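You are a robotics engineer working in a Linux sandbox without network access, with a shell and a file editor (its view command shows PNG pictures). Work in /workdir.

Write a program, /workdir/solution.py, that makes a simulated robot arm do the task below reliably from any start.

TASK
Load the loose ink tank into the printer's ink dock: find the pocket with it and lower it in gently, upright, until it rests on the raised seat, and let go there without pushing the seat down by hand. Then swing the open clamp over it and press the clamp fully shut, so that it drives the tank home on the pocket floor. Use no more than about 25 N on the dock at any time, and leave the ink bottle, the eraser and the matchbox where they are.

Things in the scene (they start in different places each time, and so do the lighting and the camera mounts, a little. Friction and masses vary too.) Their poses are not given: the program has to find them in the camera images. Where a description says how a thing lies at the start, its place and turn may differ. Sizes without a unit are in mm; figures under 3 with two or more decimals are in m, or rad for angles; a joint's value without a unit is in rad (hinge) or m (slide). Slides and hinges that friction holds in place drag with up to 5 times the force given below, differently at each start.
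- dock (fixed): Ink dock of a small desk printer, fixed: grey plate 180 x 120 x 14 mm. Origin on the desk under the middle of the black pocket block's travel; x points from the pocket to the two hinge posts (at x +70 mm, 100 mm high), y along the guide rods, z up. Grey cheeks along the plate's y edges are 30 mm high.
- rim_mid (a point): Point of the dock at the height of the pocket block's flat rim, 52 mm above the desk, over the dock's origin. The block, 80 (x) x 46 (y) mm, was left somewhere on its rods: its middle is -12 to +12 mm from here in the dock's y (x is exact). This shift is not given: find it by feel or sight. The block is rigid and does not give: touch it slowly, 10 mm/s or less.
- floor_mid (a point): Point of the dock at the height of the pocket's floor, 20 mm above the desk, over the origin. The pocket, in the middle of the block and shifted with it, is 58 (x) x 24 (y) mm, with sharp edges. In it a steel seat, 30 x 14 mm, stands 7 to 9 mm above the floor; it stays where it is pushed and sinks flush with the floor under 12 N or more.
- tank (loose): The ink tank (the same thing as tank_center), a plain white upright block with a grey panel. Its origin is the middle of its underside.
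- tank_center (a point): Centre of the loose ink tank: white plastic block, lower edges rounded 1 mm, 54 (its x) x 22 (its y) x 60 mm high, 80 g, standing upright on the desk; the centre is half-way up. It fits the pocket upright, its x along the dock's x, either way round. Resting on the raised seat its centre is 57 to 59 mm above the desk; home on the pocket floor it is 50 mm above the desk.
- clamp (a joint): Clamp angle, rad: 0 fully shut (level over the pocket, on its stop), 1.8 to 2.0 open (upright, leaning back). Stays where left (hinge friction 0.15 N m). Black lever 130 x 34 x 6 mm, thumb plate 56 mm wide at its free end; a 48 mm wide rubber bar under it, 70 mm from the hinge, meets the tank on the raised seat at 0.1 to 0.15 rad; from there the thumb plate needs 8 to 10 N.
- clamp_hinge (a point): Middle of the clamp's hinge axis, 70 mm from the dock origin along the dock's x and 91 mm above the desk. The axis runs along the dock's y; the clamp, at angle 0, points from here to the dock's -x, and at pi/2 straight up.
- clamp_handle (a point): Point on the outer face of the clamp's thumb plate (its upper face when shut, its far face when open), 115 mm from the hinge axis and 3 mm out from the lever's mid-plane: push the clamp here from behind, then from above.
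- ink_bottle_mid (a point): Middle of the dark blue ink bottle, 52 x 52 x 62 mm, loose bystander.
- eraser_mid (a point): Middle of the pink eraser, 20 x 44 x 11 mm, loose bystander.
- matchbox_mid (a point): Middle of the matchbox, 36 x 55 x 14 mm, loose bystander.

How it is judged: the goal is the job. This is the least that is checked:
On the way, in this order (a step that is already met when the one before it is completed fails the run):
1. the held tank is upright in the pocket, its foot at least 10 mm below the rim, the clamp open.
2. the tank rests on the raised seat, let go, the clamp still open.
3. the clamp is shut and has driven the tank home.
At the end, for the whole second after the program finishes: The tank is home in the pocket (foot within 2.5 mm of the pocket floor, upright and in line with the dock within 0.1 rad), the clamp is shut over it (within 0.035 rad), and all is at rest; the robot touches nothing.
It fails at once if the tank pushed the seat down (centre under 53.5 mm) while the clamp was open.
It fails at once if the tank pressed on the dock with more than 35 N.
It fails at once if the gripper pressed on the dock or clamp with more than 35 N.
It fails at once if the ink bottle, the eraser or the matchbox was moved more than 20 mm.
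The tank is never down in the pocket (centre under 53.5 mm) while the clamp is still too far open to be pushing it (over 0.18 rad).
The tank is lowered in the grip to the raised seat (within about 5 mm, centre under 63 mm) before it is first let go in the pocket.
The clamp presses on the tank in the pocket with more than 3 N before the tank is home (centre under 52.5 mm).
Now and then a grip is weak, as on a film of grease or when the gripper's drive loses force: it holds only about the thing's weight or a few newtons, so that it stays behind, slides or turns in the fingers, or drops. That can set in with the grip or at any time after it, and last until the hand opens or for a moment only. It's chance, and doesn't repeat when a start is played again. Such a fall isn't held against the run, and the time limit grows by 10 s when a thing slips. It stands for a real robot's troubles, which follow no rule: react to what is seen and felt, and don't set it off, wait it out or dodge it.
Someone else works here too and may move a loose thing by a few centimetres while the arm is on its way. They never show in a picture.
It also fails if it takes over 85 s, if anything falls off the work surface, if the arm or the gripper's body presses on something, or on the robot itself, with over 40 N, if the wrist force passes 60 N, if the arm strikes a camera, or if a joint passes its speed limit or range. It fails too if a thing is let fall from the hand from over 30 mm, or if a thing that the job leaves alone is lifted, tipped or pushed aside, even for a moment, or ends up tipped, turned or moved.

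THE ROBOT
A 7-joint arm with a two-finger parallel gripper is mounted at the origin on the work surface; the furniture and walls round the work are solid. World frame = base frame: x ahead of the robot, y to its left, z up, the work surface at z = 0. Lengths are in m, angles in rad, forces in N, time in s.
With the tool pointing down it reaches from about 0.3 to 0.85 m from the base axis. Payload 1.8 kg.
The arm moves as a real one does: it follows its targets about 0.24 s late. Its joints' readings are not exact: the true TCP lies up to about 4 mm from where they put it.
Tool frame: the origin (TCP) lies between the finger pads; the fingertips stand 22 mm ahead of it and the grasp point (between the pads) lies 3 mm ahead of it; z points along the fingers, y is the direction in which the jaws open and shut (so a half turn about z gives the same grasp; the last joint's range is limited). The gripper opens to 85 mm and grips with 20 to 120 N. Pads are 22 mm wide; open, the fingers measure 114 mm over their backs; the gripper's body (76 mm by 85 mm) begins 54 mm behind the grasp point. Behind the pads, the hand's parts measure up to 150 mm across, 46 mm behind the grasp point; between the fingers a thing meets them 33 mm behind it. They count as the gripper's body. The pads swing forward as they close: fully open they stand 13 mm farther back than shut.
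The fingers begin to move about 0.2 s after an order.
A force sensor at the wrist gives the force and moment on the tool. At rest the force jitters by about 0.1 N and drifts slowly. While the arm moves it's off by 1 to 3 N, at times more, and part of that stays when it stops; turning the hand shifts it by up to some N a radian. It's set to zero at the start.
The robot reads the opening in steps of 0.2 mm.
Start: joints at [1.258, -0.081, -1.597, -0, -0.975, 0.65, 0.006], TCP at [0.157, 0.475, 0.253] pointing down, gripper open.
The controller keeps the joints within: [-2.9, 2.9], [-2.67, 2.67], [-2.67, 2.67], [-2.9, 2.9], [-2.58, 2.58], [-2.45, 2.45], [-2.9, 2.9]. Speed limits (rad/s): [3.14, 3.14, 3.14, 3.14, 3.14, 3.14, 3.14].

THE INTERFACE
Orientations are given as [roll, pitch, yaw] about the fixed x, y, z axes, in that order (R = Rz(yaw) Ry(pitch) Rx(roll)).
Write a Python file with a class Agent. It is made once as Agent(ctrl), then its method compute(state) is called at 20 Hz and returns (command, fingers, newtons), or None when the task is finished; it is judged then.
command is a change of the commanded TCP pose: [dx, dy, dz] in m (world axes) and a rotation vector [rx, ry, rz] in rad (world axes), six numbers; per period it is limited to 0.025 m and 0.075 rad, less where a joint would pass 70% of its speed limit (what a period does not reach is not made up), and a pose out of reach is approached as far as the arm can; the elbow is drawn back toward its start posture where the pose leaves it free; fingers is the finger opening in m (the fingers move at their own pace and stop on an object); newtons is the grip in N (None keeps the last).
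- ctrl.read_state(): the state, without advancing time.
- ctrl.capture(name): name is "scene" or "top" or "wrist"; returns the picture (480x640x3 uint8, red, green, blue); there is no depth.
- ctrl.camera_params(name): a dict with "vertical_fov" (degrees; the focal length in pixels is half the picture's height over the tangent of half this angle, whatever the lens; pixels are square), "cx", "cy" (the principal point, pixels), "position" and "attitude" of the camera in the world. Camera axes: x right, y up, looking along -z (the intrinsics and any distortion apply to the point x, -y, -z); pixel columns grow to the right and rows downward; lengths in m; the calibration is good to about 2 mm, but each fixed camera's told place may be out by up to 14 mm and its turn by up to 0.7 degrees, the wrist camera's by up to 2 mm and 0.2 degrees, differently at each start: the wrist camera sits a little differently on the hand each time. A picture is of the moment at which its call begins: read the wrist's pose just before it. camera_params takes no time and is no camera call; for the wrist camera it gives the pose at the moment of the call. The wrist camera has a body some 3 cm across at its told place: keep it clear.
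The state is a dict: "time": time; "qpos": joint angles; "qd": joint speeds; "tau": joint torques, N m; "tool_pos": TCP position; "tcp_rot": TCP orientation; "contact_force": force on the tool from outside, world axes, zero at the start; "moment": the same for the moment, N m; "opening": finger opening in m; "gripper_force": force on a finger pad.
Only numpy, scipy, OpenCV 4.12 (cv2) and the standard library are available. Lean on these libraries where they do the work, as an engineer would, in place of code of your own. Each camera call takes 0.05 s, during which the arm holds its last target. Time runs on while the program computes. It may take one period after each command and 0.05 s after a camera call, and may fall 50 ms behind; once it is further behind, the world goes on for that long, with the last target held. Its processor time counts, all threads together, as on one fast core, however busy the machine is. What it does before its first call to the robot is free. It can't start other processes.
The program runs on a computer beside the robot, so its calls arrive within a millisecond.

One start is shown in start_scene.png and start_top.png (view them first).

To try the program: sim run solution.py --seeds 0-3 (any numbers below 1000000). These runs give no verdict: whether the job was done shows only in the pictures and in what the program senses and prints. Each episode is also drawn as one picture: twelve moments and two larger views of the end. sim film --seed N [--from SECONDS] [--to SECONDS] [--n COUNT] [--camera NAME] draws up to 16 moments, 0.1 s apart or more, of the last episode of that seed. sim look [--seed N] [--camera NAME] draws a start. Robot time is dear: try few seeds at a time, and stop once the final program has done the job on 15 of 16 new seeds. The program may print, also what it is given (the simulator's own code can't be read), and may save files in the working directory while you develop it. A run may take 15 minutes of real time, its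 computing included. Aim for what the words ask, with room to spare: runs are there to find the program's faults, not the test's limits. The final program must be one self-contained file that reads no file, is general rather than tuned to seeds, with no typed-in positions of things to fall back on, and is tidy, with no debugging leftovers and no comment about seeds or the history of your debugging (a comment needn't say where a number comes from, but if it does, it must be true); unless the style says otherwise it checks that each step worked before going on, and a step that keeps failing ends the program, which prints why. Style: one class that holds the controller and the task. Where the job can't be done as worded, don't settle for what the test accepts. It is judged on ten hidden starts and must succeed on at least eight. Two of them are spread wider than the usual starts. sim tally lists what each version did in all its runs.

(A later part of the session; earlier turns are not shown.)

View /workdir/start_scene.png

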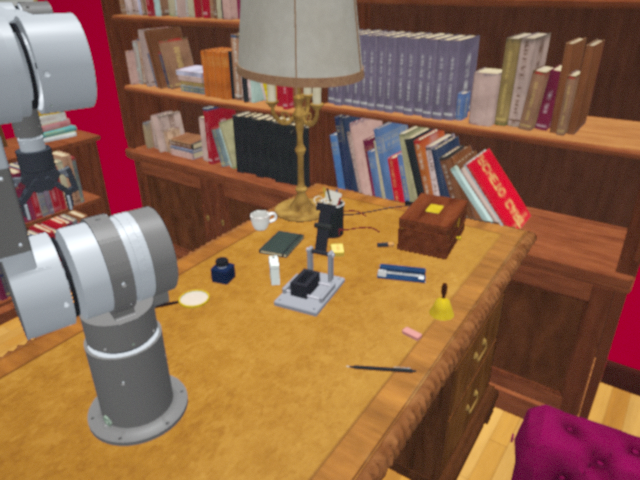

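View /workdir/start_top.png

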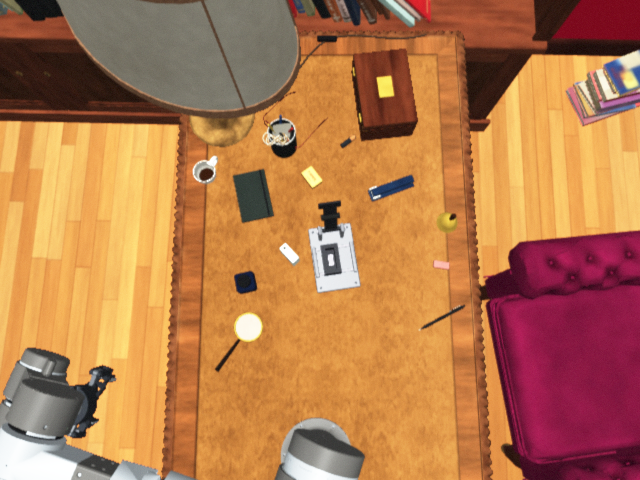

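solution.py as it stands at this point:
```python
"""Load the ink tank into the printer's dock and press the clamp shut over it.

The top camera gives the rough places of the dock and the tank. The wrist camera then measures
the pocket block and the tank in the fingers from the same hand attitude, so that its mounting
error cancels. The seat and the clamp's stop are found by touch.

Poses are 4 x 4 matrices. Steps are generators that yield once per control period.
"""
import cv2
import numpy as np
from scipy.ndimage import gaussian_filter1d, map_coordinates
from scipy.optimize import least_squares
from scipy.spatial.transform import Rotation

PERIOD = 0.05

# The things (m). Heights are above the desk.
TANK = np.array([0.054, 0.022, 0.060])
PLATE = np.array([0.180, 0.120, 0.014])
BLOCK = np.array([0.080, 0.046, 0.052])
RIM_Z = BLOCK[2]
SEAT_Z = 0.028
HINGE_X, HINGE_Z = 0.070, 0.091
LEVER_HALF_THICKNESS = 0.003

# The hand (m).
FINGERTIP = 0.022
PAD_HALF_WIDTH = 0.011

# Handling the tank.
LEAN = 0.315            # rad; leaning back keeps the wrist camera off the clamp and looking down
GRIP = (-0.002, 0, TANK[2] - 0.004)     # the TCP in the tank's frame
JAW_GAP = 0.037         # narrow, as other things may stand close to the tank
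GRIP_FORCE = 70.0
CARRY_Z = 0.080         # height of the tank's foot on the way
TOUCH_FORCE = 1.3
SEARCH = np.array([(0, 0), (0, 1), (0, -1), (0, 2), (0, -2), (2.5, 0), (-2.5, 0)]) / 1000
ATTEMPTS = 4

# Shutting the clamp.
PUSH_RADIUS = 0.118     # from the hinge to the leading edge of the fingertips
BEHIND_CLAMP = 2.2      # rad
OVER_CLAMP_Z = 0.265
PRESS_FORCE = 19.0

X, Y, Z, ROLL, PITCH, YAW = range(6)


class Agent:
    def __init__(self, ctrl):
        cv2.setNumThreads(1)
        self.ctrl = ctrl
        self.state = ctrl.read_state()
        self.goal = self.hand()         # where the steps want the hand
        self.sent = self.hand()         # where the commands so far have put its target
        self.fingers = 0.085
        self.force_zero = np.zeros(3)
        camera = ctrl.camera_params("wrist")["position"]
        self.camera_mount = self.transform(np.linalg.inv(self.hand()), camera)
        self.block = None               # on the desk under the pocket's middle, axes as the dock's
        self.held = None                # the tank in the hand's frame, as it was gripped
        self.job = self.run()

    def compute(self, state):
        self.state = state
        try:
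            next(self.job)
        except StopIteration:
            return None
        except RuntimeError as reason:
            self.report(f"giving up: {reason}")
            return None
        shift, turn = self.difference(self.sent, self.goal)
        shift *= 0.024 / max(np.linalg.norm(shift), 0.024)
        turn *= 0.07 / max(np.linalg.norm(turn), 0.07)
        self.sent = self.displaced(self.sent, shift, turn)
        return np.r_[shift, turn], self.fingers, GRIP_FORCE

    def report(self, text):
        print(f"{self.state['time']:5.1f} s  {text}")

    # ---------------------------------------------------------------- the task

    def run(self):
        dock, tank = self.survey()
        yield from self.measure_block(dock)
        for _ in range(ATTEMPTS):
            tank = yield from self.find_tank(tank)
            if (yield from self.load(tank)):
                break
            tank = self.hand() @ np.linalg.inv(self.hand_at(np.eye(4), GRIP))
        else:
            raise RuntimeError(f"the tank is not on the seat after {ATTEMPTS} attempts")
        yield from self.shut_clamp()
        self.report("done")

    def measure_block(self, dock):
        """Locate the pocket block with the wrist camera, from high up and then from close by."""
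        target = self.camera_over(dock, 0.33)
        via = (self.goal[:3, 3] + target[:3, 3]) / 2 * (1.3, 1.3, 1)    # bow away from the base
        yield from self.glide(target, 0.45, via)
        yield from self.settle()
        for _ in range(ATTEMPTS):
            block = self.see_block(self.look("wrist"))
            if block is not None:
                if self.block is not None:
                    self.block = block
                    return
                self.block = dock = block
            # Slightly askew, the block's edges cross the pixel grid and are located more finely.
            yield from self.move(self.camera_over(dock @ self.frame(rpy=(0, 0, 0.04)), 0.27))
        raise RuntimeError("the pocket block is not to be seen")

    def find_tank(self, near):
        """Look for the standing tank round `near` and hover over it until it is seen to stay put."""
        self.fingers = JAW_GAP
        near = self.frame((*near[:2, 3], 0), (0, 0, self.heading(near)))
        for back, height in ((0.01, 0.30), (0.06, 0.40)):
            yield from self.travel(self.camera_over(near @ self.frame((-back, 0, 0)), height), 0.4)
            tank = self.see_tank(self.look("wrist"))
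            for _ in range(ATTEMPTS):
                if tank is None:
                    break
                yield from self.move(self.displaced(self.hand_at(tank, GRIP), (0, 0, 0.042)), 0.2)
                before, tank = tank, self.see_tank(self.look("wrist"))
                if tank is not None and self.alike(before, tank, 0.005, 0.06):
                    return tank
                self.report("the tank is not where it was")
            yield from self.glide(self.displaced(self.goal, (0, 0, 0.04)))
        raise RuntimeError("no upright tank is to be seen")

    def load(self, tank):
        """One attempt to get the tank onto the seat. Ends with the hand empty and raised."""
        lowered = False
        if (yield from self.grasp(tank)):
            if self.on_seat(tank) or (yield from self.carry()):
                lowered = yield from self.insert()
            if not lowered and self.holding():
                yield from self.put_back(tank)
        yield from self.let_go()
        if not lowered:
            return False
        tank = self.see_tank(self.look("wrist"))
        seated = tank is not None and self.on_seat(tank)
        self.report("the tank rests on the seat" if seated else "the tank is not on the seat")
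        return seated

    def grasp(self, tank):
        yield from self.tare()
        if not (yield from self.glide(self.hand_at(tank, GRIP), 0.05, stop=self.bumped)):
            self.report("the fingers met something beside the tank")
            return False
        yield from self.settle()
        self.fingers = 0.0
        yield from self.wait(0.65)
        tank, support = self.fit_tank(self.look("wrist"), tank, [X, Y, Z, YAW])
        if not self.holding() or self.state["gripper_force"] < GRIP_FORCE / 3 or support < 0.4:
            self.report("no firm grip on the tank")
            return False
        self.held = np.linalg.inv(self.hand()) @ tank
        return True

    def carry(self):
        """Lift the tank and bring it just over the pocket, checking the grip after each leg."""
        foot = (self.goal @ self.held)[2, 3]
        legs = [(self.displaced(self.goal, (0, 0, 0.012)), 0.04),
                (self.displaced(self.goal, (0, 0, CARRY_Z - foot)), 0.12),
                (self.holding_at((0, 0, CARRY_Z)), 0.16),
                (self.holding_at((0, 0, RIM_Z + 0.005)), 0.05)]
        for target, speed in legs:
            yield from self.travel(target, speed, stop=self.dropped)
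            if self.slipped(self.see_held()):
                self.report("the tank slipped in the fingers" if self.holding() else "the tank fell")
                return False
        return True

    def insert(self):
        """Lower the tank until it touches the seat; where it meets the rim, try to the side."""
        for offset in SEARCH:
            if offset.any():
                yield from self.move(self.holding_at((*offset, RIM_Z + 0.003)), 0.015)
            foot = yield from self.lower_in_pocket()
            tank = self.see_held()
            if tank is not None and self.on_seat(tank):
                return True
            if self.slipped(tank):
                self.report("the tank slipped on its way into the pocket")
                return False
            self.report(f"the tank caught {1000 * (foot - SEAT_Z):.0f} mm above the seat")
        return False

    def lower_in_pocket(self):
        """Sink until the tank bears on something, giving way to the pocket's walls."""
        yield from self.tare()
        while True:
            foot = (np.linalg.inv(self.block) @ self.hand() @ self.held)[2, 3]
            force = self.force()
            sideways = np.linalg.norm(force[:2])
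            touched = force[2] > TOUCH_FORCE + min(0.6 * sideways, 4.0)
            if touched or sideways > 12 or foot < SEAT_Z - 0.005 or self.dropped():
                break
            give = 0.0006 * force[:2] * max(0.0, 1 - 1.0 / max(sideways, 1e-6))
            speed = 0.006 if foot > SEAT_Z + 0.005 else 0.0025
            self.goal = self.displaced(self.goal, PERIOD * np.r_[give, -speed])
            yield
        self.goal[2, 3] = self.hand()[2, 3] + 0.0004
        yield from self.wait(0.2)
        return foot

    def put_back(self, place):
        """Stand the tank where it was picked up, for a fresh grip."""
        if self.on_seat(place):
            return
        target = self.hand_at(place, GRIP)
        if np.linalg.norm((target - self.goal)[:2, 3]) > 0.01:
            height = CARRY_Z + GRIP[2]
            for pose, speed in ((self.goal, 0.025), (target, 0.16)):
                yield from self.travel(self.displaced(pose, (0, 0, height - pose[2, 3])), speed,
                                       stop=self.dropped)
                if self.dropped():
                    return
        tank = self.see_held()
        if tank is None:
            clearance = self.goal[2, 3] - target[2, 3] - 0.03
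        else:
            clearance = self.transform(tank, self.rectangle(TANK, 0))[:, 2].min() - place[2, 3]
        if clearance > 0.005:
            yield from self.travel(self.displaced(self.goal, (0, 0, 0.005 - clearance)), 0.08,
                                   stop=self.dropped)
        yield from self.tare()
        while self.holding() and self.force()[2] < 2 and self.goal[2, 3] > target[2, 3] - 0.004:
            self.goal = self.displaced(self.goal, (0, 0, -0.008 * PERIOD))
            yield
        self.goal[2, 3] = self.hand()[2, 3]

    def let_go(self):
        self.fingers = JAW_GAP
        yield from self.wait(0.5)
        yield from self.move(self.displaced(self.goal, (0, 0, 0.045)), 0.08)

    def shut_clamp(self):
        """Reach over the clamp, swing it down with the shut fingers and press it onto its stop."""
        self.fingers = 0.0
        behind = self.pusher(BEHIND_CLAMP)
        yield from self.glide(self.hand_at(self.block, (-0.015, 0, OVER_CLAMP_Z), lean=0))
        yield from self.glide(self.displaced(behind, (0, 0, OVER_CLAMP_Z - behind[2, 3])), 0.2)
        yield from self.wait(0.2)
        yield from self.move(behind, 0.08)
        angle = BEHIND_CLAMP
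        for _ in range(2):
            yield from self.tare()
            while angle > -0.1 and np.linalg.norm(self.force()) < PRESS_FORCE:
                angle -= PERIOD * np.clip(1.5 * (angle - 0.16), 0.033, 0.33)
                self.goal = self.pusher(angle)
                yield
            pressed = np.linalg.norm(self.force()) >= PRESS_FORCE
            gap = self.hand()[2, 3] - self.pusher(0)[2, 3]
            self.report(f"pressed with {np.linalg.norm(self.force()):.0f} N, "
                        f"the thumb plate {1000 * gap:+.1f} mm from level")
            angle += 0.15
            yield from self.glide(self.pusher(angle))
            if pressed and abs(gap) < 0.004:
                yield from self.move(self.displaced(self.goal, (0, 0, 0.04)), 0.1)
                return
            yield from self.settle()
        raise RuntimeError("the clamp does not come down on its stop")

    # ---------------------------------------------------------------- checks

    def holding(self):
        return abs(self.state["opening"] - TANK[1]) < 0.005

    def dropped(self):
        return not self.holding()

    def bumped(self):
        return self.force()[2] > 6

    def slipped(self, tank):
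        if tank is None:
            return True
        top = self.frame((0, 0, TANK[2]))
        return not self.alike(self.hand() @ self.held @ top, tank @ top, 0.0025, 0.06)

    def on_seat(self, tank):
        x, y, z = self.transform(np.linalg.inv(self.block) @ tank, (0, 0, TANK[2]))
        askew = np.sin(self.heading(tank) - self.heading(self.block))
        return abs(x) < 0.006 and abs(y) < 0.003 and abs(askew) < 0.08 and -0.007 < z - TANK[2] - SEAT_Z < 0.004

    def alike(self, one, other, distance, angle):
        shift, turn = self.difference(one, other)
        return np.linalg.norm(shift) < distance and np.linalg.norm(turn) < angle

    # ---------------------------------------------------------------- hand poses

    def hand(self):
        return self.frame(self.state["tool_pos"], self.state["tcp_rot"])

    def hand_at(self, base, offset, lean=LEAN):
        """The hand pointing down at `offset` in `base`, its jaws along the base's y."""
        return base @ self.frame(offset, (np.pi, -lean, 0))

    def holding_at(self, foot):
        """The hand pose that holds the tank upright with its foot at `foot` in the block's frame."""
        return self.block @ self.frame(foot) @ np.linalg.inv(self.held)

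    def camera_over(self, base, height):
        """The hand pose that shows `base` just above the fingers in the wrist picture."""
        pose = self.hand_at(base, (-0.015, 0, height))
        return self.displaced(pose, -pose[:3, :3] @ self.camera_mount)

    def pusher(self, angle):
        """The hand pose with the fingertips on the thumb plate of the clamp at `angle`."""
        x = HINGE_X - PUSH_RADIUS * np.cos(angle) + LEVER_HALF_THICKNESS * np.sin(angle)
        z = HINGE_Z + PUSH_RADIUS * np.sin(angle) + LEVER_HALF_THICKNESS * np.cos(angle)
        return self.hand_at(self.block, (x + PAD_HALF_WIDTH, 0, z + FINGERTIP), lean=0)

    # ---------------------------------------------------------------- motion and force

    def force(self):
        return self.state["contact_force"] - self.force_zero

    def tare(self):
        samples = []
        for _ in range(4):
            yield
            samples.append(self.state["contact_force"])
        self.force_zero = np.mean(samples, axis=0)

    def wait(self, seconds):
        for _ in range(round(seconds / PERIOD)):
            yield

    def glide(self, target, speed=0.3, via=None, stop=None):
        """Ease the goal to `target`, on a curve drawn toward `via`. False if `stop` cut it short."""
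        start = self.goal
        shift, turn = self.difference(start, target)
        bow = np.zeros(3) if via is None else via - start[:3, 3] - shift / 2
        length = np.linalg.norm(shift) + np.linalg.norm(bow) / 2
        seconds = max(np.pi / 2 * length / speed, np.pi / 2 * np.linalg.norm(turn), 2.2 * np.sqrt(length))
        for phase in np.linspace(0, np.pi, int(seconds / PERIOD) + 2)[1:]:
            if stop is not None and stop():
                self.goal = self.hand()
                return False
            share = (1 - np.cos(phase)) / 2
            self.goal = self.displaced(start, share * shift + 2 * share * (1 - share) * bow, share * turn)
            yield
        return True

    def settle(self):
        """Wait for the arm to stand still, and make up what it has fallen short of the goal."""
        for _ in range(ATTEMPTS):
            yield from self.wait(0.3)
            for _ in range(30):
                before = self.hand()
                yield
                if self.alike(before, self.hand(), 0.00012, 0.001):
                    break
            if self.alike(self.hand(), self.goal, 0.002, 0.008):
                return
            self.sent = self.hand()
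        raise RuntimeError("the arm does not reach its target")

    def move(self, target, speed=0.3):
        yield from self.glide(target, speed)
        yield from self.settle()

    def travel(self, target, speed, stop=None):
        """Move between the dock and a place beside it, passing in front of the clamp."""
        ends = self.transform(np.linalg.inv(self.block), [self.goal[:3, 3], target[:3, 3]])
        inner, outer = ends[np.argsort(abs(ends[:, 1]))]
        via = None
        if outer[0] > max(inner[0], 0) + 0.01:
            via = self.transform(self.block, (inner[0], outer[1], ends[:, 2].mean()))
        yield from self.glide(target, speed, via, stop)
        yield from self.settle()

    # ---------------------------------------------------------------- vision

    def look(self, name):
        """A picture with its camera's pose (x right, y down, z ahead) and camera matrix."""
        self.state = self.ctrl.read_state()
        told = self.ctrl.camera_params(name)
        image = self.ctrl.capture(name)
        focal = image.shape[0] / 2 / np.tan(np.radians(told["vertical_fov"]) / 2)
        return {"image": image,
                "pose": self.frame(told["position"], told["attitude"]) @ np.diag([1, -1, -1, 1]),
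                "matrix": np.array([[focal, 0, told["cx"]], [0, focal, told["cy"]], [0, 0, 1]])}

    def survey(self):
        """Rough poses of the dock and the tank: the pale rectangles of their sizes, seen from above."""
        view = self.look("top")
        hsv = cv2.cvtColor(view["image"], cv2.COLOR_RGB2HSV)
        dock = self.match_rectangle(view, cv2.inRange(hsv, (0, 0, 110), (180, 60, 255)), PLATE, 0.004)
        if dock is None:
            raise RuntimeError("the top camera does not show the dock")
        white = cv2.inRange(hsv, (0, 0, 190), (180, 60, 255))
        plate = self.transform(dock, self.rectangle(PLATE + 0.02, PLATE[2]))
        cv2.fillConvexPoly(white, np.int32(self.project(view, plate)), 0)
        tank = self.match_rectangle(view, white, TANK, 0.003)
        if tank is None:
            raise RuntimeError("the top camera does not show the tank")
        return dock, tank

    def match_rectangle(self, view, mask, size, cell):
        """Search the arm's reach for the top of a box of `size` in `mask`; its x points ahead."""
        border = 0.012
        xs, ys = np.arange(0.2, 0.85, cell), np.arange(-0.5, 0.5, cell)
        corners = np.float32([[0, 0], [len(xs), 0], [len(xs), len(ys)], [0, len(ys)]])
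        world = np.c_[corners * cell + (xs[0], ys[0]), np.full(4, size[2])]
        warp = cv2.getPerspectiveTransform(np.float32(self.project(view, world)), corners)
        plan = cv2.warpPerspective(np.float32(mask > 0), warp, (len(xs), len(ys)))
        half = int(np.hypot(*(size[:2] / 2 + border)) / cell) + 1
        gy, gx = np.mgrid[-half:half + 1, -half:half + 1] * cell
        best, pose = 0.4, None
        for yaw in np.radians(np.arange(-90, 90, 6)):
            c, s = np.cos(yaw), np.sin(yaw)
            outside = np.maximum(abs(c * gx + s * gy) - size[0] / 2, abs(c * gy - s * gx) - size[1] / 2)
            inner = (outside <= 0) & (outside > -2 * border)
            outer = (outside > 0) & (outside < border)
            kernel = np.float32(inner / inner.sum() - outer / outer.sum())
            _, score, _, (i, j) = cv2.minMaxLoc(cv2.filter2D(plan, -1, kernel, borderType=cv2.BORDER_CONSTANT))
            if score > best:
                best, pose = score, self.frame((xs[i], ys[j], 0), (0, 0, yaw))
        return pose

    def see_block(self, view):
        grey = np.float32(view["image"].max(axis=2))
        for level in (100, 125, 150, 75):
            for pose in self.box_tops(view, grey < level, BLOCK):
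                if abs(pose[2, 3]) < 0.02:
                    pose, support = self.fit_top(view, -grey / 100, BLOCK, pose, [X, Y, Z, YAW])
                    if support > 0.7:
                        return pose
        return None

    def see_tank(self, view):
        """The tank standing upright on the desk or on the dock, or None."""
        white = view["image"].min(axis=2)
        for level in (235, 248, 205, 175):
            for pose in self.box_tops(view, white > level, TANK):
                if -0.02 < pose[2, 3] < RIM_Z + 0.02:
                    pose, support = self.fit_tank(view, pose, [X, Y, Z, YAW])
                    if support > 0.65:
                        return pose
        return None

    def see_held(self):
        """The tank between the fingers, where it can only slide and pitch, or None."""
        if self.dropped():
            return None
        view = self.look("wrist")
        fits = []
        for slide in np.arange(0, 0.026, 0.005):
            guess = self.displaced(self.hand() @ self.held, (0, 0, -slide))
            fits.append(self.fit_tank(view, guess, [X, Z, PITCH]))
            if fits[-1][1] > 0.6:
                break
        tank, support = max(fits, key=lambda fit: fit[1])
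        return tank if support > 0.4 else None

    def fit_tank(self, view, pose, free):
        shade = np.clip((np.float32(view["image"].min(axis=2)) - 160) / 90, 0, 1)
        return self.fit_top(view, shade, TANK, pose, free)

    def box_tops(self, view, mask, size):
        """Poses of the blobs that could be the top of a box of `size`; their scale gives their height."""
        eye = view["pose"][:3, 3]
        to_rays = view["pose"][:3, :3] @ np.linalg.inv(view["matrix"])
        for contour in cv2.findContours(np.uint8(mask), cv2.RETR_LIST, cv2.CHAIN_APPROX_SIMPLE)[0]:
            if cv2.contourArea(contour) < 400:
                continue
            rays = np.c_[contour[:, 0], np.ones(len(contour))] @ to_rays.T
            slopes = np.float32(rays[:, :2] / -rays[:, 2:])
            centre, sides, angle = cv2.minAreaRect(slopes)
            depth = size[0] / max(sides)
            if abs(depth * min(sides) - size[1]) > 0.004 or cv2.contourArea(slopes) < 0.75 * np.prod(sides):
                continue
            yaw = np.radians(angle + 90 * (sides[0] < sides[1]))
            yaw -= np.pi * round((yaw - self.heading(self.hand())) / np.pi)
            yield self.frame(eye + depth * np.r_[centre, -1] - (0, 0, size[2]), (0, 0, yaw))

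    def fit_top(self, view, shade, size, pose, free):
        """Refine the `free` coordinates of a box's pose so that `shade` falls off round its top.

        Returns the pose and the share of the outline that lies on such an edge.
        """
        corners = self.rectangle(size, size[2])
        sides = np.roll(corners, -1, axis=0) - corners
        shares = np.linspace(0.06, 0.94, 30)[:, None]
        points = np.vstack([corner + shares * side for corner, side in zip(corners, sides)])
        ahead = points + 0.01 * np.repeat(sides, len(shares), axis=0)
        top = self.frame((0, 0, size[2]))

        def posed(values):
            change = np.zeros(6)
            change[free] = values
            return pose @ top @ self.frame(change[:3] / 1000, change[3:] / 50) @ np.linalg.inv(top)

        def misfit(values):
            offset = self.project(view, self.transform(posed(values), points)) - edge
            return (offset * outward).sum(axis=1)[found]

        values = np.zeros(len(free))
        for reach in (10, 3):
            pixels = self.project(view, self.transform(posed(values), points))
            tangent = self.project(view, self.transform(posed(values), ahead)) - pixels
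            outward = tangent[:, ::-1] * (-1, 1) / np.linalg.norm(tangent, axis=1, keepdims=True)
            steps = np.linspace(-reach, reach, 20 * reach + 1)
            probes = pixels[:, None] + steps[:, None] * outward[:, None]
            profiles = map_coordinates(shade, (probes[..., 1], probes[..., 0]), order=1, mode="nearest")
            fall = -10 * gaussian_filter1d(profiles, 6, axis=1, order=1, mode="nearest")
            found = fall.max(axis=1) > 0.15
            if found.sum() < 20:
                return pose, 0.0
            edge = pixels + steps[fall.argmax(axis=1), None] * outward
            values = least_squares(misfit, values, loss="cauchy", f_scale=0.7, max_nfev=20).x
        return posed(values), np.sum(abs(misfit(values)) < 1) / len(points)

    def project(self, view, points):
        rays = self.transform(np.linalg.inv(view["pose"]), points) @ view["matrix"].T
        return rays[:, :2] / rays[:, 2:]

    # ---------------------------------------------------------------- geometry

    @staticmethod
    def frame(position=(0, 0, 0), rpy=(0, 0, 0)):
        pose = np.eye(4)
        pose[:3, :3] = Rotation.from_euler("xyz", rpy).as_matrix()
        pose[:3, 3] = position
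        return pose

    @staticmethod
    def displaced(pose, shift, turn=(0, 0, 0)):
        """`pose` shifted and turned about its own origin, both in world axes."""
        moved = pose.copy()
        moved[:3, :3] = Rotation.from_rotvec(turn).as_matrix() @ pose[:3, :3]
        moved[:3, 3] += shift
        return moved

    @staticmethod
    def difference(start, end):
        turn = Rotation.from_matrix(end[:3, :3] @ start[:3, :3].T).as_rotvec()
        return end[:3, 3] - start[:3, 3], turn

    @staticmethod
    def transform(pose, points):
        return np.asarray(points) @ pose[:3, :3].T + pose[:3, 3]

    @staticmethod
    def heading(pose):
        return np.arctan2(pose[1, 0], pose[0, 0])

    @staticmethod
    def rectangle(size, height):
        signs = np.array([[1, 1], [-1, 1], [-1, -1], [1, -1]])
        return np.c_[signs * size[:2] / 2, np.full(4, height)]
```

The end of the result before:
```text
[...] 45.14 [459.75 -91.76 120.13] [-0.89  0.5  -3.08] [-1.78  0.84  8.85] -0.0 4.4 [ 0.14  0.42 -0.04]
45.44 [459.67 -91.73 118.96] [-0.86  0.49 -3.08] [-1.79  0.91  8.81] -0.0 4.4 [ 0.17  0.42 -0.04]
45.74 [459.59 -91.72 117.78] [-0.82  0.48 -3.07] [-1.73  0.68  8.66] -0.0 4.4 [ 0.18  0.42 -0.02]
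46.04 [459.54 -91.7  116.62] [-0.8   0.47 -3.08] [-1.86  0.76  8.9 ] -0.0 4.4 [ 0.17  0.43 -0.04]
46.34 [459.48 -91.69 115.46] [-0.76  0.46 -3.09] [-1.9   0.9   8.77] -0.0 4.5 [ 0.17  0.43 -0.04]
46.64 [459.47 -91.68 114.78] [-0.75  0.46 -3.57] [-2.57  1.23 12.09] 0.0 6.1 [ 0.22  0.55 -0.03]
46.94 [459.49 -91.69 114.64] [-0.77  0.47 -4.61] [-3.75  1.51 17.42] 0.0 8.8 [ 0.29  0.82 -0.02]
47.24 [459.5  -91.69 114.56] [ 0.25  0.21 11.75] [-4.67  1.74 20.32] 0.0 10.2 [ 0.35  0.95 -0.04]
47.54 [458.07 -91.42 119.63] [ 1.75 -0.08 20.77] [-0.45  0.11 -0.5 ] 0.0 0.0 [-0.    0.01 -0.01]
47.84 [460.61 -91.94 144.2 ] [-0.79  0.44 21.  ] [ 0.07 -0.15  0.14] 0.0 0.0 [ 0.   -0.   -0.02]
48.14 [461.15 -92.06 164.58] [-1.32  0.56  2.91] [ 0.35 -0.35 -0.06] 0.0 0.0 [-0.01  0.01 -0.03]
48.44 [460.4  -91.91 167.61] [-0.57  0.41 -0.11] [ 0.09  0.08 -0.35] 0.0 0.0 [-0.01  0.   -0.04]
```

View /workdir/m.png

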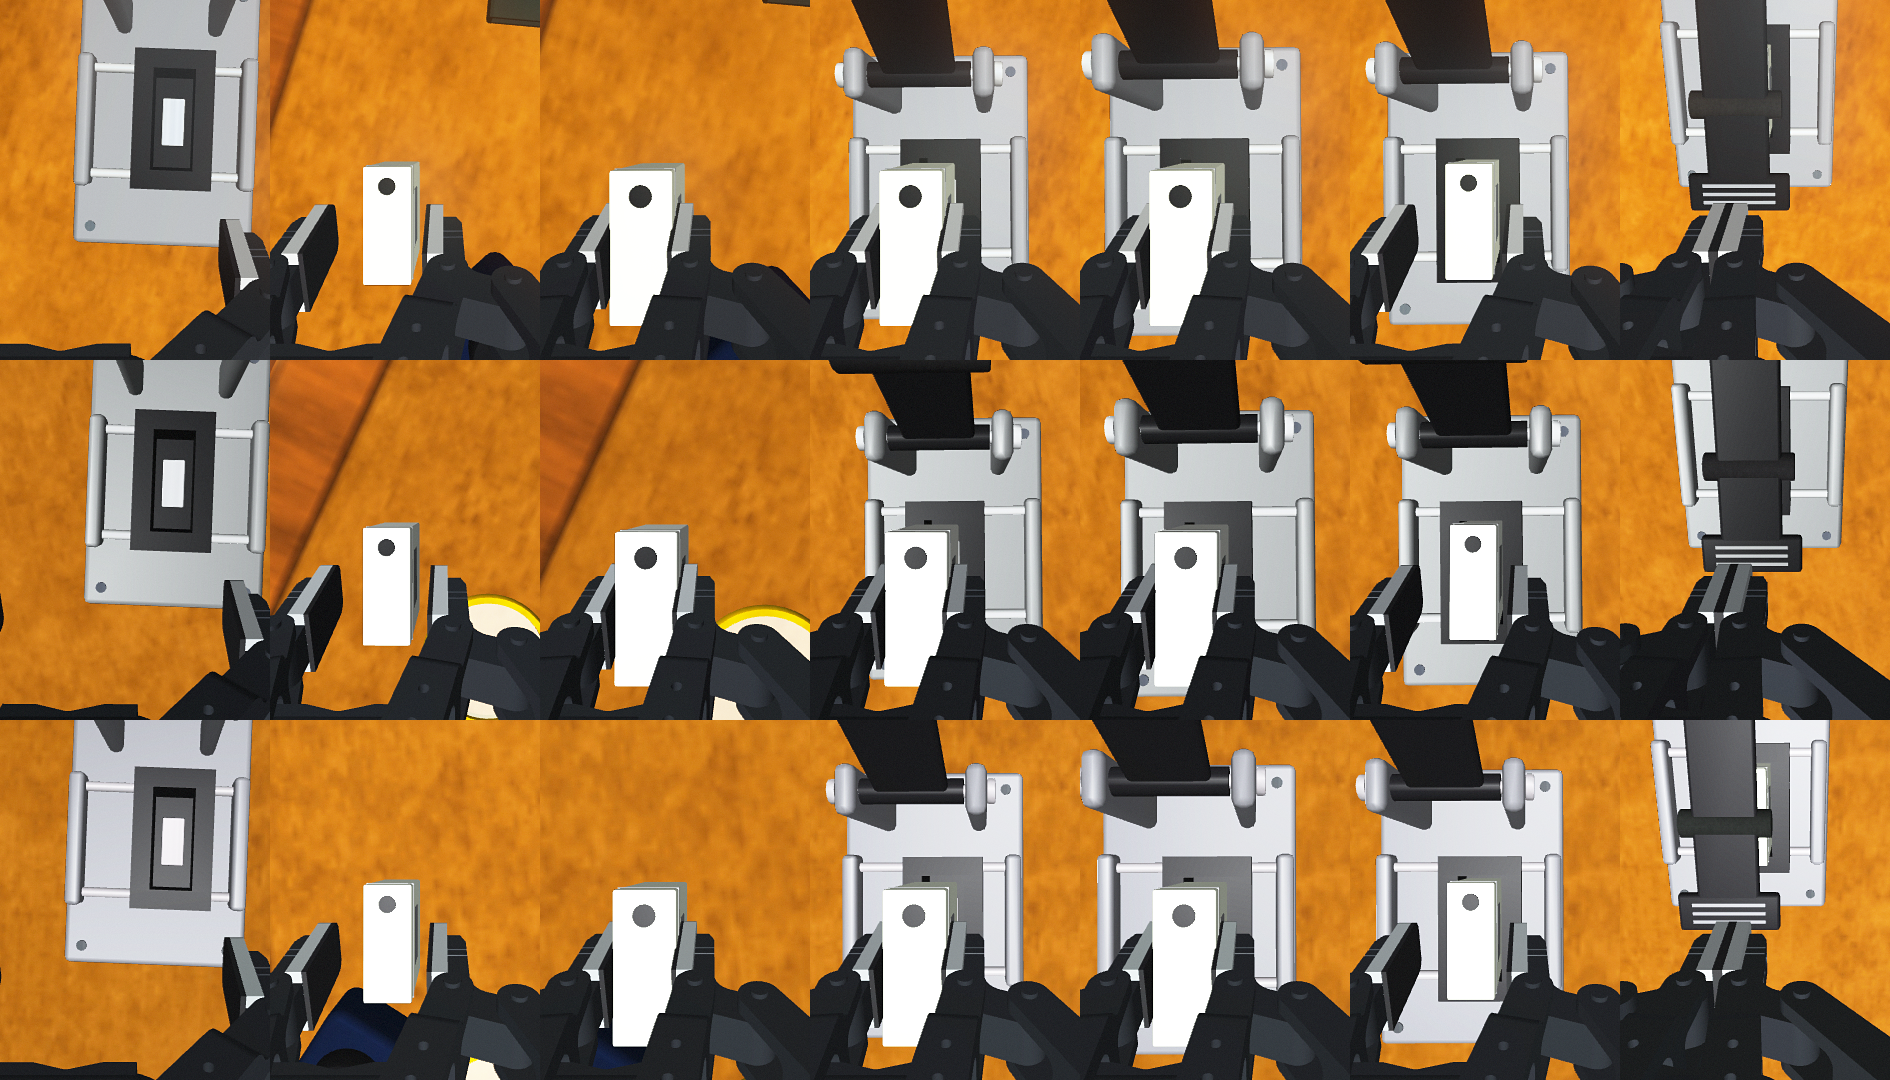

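```bash
cd /workdir; cat > t3.py <<'E'
import pickle,glob,numpy as np,cv2
from scipy.spatial.transform import Rotation as Rot
from scipy.optimize import least_squares
o=pickle.load(open(sorted(glob.glob('d/p*.pkl'))[1],'rb'))
def pl(n,uv,z):
    p=o[n][0]; f=240/np.tan(np.radians(p['vertical_fov'])/2); uv=np.array(uv,float)
    d=Rot.from_euler('xyz',p['attitude']).apply(np.c_[(uv[:,0]-p['cx'])/f,-(uv[:,1]-p['cy'])/f,-np.ones(len(uv))])
    return p['position']+d*(z-p['position'][2])/d[:,2:]
def r(v):
    P=np.vstack([pl('top',[(185,113),(130,102),(240,103),(275,75),(85,72)],v[2]),pl('scene',[(252,76),(310,88),(370,85)],v[2])])
    return np.hypot(P[:,0]-v[0],P[:,1]-v[1])-v[3]
s=least_squares(r,[.93,.28,.45,.18]);print(s.x,s.fun)
E
python3 t3.py; sim film --seed 1 --from 30 --to 36 --n 6 --camera top
```

```text
[0.9340251  0.2565483  0.47344198 0.2244567 ] [-0.00091882  0.00320217  0.00377259 -0.00075155  0.01709836 -0.02042776
 -0.00150256 -0.00047242]
picture: /workdir/pics/part_0_1.png
```

View /workdir/pics/part_0_1.png

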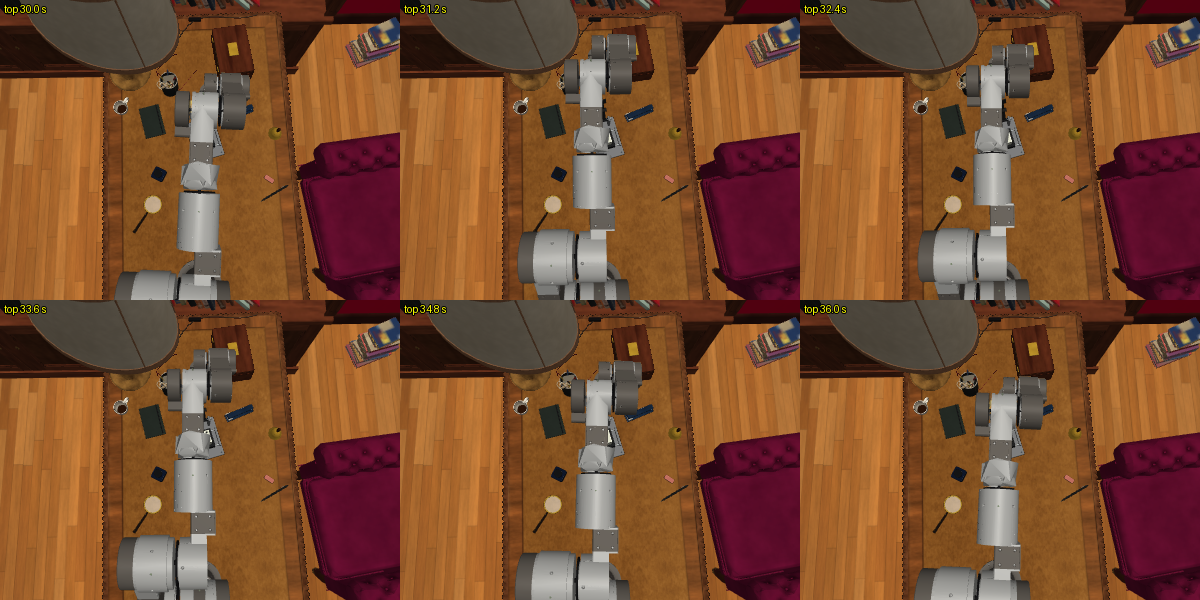

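```bash
cd /workdir; python3 - <<'E'
s=open('solution.py').read()
def rep(a,b):
    global s
    assert s.count(a)==1,a
    s=s.replace(a,b)
rep('''OVER_CLAMP_Z = 0.265
''','''OVER_CLAMP_Z = 0.265
SIDE_LEAN = 0.35        # rad; behind the clamp the wrist leans right, away from the lampshade
''')
rep('''        return self.hand_at(self.block, (x + PAD_HALF_WIDTH, 0, z + FINGERTIP), lean=0)
''','''        roll = np.interp(angle, (0.6, 1.7), (0, SIDE_LEAN))
        tips = self.block @ self.frame((x + PAD_HALF_WIDTH, 0, z), (roll, 0, 0))
        return self.hand_at(tips, (0, 0, FINGERTIP), lean=0)
''')
rep('''        yield from self.glide(self.hand_at(self.block, (-0.015, 0, OVER_CLAMP_Z), lean=0))
        yield from self.glide(self.displaced(behind, (0, 0, OVER_CLAMP_Z - behind[2, 3])), 0.2)
''','''        above = self.displaced(behind, (0, 0, OVER_CLAMP_Z - behind[2, 3]))
        in_front = above.copy()
        in_front[:2, 3] = self.goal[:2, 3]
        yield from self.glide(in_front)
        yield from self.glide(above, 0.2)
''')
rep('''        yield from self.tare()
        while True:
''','''        yield from self.tare()
        self.sent = self.hand()
        while True:
''')
rep("SEAT_Z + 0.005 else","SEAT_Z + 0.004 else")
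rep("-0.007 < z - TANK[2] - SEAT_Z < 0.004","-0.007 < z - TANK[2] - SEAT_Z < 0.003")
rep("for level in (100, 125, 150, 75):","for level in (100, 125, 150, 175, 200, 75):")
open('solution.py','w').write(s)
E
cat solution.py devtail.py > dev.py; sim run dev.py --seeds 13,14,21,23,27,44
```

```text
seed 13: ran (65.99 s, 0.09 s of it while the program computed)
  peaks (forces smoothed over 0.04 s; joint_speed as a share of its limit): {'wrist_N': 21.79, 'joint_speed': 0.55}; upsets: ['tank was moved 32 mm at 1.6 s']
  printed:
          3.7 block [532.9 -10.9  -0.1   0.    0.   -8.1] 1.0
          5.0 block [532.6 -10.5  -0.2   0.    0.   -8.1] 1.0
          7.2 tank [-54.4 104.2  -0.8   0.    0.  -33.5] 0.98
          8.8 tank [-55.1 104.9  -1.5   0.    0.  -33.4] 1.0
          12.7 held [-0.  -0.  -0.1  0.   0.4  0. ] 0.72 68
          14.3 held [ 0.   0.  -0.1 -0.   0.3  0. ] 0.72 68
          16.4 held [-0.8 -0.  -5.9  0.   1.   0. ] 0.69 73
     16.4 s  the tank slipped in the fingers
          18.8 held [-0.7  0.  -5.7  0.   0.8  0. ] 0.72 73
          25.2 tank [-56.1 102.9  -1.3   0.    0.  -33.6] 1.0
          26.7 tank [-56.9 103.6  -1.9   0.    0.  -33.6] 1.0
          30.5 held [ 0.  -0.  -0.1  0.   0.2  0. ] 0.72 68
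          32.1 held [ 0.   0.   0.  -0.   0.1 -0. ] 0.72 68
          34.4 held [ 0.1  0.   0.5 -0.  -0.1  0. ] 0.71 68
          35.7 held [ 0.1 -0.   0.6  0.   0.6 -0. ] 0.71 68
          42.4 lowered 26.7 maxF [1.1 0.3 2.8] held y 2.5
          42.4 held [0.  0.  0.4 0.  0.7 0. ] 0.72 69
          44.4 tank [ 0.4 -0.1 27.4  0.   0.  -0.3] 1.0
     44.4 s  the tank rests on the seat
     63.1 s  pressed with 20 N, the thumb plate -1.2 mm from level
     64.6 s  done
    joint margin [1.64, 2.21, 0.55, 2.55, 1.6, 1.56, 1.48]
    saved /workdir/d/r2216155.pkl
seed 14: ran (48.04 s, 0.09 s of it while the program computed)
  peaks (forces smoothed over 0.04 s; joint_speed as a share of its limit): {'wrist_N': 20.12, 'joint_speed': 0.32}
  printed:
          3.7 block None 0
          5.0 block [580.2   0.4  -1.2   0.    0.   12.5] 0.99
          6.0 block [580.    0.5  -1.4   0.    0.   12.5] 1.0
          7.6 tank [-102.5   91.7   -2.4    0.     0.    12. ] 1.0
          9.1 tank [-103.5   92.2   -2.4    0.     0.    12.1] 1.0
          12.9 held [ 0.  -0.  -0.1  0.   0.3  0. ] 0.72 68
          14.5 held [ 0.  -0.  -0.1 -0.   0.4 -0. ] 0.72 68
          16.5 held [ 0.   0.  -0.1 -0.   0.4  0. ] 0.73 68
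          17.8 held [ 0.   0.  -0.  -0.   0.8 -0. ] 0.73 68
          24.6 lowered 26.4 maxF [1.6 0.6 3.6] held y 2.0
          24.6 held [ 0.   0.  -0.  -0.   0.8 -0. ] 0.73 69
          26.6 tank [ 0.1  0.3 26.8  0.   0.  -0.5] 1.0
     26.6 s  the tank rests on the seat
     45.1 s  pressed with 19 N, the thumb plate -0.1 mm from level
     46.7 s  done
    joint margin [1.64, 1.97, 0.41, 2.56, 1.51, 1.35, 2.44]
    saved /workdir/d/r2214740.pkl
seed 21: ran (48.85 s, 0.1 s of it while the program computed)
  peaks (forces smoothed over 0.04 s; joint_speed as a share of its limit): {'wrist_N': 20.18, 'joint_speed': 0.62}
  printed:
          4.0 block [ 401.  -179.1   -0.8    0.     0.   -14.1] 1.0
          5.3 block [ 401.  -178.5   -0.7    0.     0.   -14. ] 0.99
          7.7 tank [-20.5 303.7  -1.6   0.    0.  -20.9] 0.99
          9.3 tank [-21.4 304.3  -1.4   0.    0.  -20.9] 1.0
          13.1 held [-0.   0.  -0.1 -0.   0.4 -0. ] 0.71 69
          14.7 held [ 0.  -0.   0.   0.   0.2  0. ] 0.71 69
          18.2 held [ 0.1 -0.   0.3  0.  -0.3 -0. ] 0.71 68
          19.5 held [ 0.  -0.   0.3 -0.  -0.3  0. ] 0.67 68
          25.9 lowered 27.4 maxF [1.1 0.5 2.6] held y 1.6
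          25.9 held [ 0.1  0.   0.3 -0.  -0.3 -0. ] 0.71 69
          27.9 tank [ 0.3  0.4 27.2  0.   0.  -0.4] 1.0
     27.9 s  the tank rests on the seat
     46.0 s  pressed with 19 N, the thumb plate -0.5 mm from level
     47.5 s  done
    joint margin [1.64, 1.86, 0.32, 2.57, 1.4, 1.61, 1.51]
    saved /workdir/d/r2214843.pkl
seed 23: ran (46.95 s, 0.1 s of it while the program computed)
  peaks (forces smoothed over 0.04 s; joint_speed as a share of its limit): {'wrist_N': 19.08, 'joint_speed': 0.31}; upsets: ['tank was moved 27 mm at 1.8 s']
  printed:
          3.9 block [512.7 -18.4   0.1   0.    0.  -13.2] 1.0
          5.2 block [512.9 -18.1   0.2   0.    0.  -13.3] 1.0
          6.8 tank [ 32.9 122.5  -2.1   0.    0.  -11.3] 1.0
          8.4 tank [ 32.1 122.8  -2.1   0.    0.  -11.6] 1.0
          12.2 held [-0.   0.  -0.2  0.   0.6  0. ] 0.72 68
          13.8 held [-0.   0.  -0.2 -0.   0.6 -0. ] 0.72 68
          16.1 held [ 0.1 -0.   0.2  0.  -0.  -0. ] 0.72 68
          17.3 held [ 0.1  0.   0.3 -0.   0.1  0. ] 0.72 68
          24.0 lowered 26.6 maxF [1.1 0.8 2.8] held y 1.5
          24.0 held [ 0.  -0.   0.2  0.   1.1  0. ] 0.72 69
          26.0 tank [-0.1  0.2 26.1  0.   0.  -0.4] 1.0
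     26.0 s  the tank rests on the seat
     44.0 s  pressed with 20 N, the thumb plate -1.6 mm from level
     45.6 s  done
    joint margin [1.64, 2.21, 0.51, 2.55, 1.58, 1.62, 1.99]
    saved /workdir/d/r2214787.pkl
seed 27: ran (49.48 s, 0.07 s of it while the program computed)
  peaks (forces smoothed over 0.04 s; joint_speed as a share of its limit): {'wrist_N': 19.53, 'joint_speed': 0.31}; upsets: ['tank was moved 32 mm at 5.6 s']
  printed:
          3.5 block [426.3  -3.   -1.9   0.    0.   -6.1] 1.0
          4.8 block [426.4  -2.5  -1.7   0.    0.   -6. ] 1.0
          7.4 tank [120.5 348.5  -1.8   0.    0.   -1.9] 1.0
          8.9 tank [119.8 348.9  -2.    0.    0.   -1.7] 0.93
          12.7 held [ 0. -0.  0.  0. -0. -0.] 0.71 68
          14.3 held [ 0.  -0.  -0.   0.  -0.4  0. ] 0.7 68
          19.3 held [ 0.  -0.   0.1  0.  -0.   0. ] 0.68 68
          20.6 held [ 0.  -0.   0.1 -0.  -0.1 -0. ] 0.72 68
          27.1 lowered 27.2 maxF [1.9 0.4 4.6] held y 2.8
          27.1 held [ 0.  -0.   0.1  0.  -0.1  0. ] 0.72 69
          29.1 tank [ 0.1 -0.2 26.1  0.   0.  -0.3] 1.0
     29.1 s  the tank rests on the seat
     46.6 s  pressed with 20 N, the thumb plate +0.5 mm from level
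     48.1 s  done
    joint margin [1.64, 1.91, 0.31, 2.56, 1.47, 1.7, 1.97]
    saved /workdir/d/r2218616.pkl
seed 44: ran (53.04 s, 0.09 s of it while the program computed)
  peaks (forces smoothed over 0.04 s; joint_speed as a share of its limit): {'wrist_N': 19.57, 'joint_speed': 0.42}
  printed:
          4.2 block [ 490.9 -229.2   -0.5    0.     0.    16.2] 1.0
          5.6 block [ 491.  -228.6   -0.8    0.     0.    16.2] 1.0
          8.7 tank [149.5 526.2  -2.4   0.    0.   38.1] 1.0
          10.2 tank [149.  526.4  -1.6   0.    0.   38.7] 1.0
          14.0 held [-0.  -0.  -0.1 -0.   0.3 -0. ] 0.69 68
          15.6 held [ 0.  -0.  -0.2  0.   0.2 -0. ] 0.7 68
          22.8 held [ 0.   0.  -0.1  0.  -0.2 -0. ] 0.68 68
          24.0 held [-0.  -0.  -0.1 -0.   0.2  0. ] 0.68 68
          30.2 lowered 27.9 maxF [1.6 0.6 3.9] held y 0.3
          30.2 held [-0.   0.  -0.1 -0.   0.2 -0. ] 0.64 69
          32.2 tank [-0.4  0.6 26.8  0.   0.  -0.1] 1.0
     32.2 s  the tank rests on the seat
     50.1 s  pressed with 19 N, the thumb plate -0.6 mm from level
     51.7 s  done
    joint margin [1.64, 1.96, 0.37, 2.61, 1.47, 1.32, 1.8]
    saved /workdir/d/r2218784.pkl
seed 13 drawn, picture: /workdir/pics/film_13_13.png
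seed 14 drawn, picture: /workdir/pics/film_13_14.png
seed 21 drawn, picture: /workdir/pics/film_13_21.png
seed 23 drawn, picture: /workdir/pics/film_13_23.png
seed 27 drawn, picture: /workdir/pics/film_13_27.png
seed 44 drawn, picture: /workdir/pics/film_13_44.png
6 run
```

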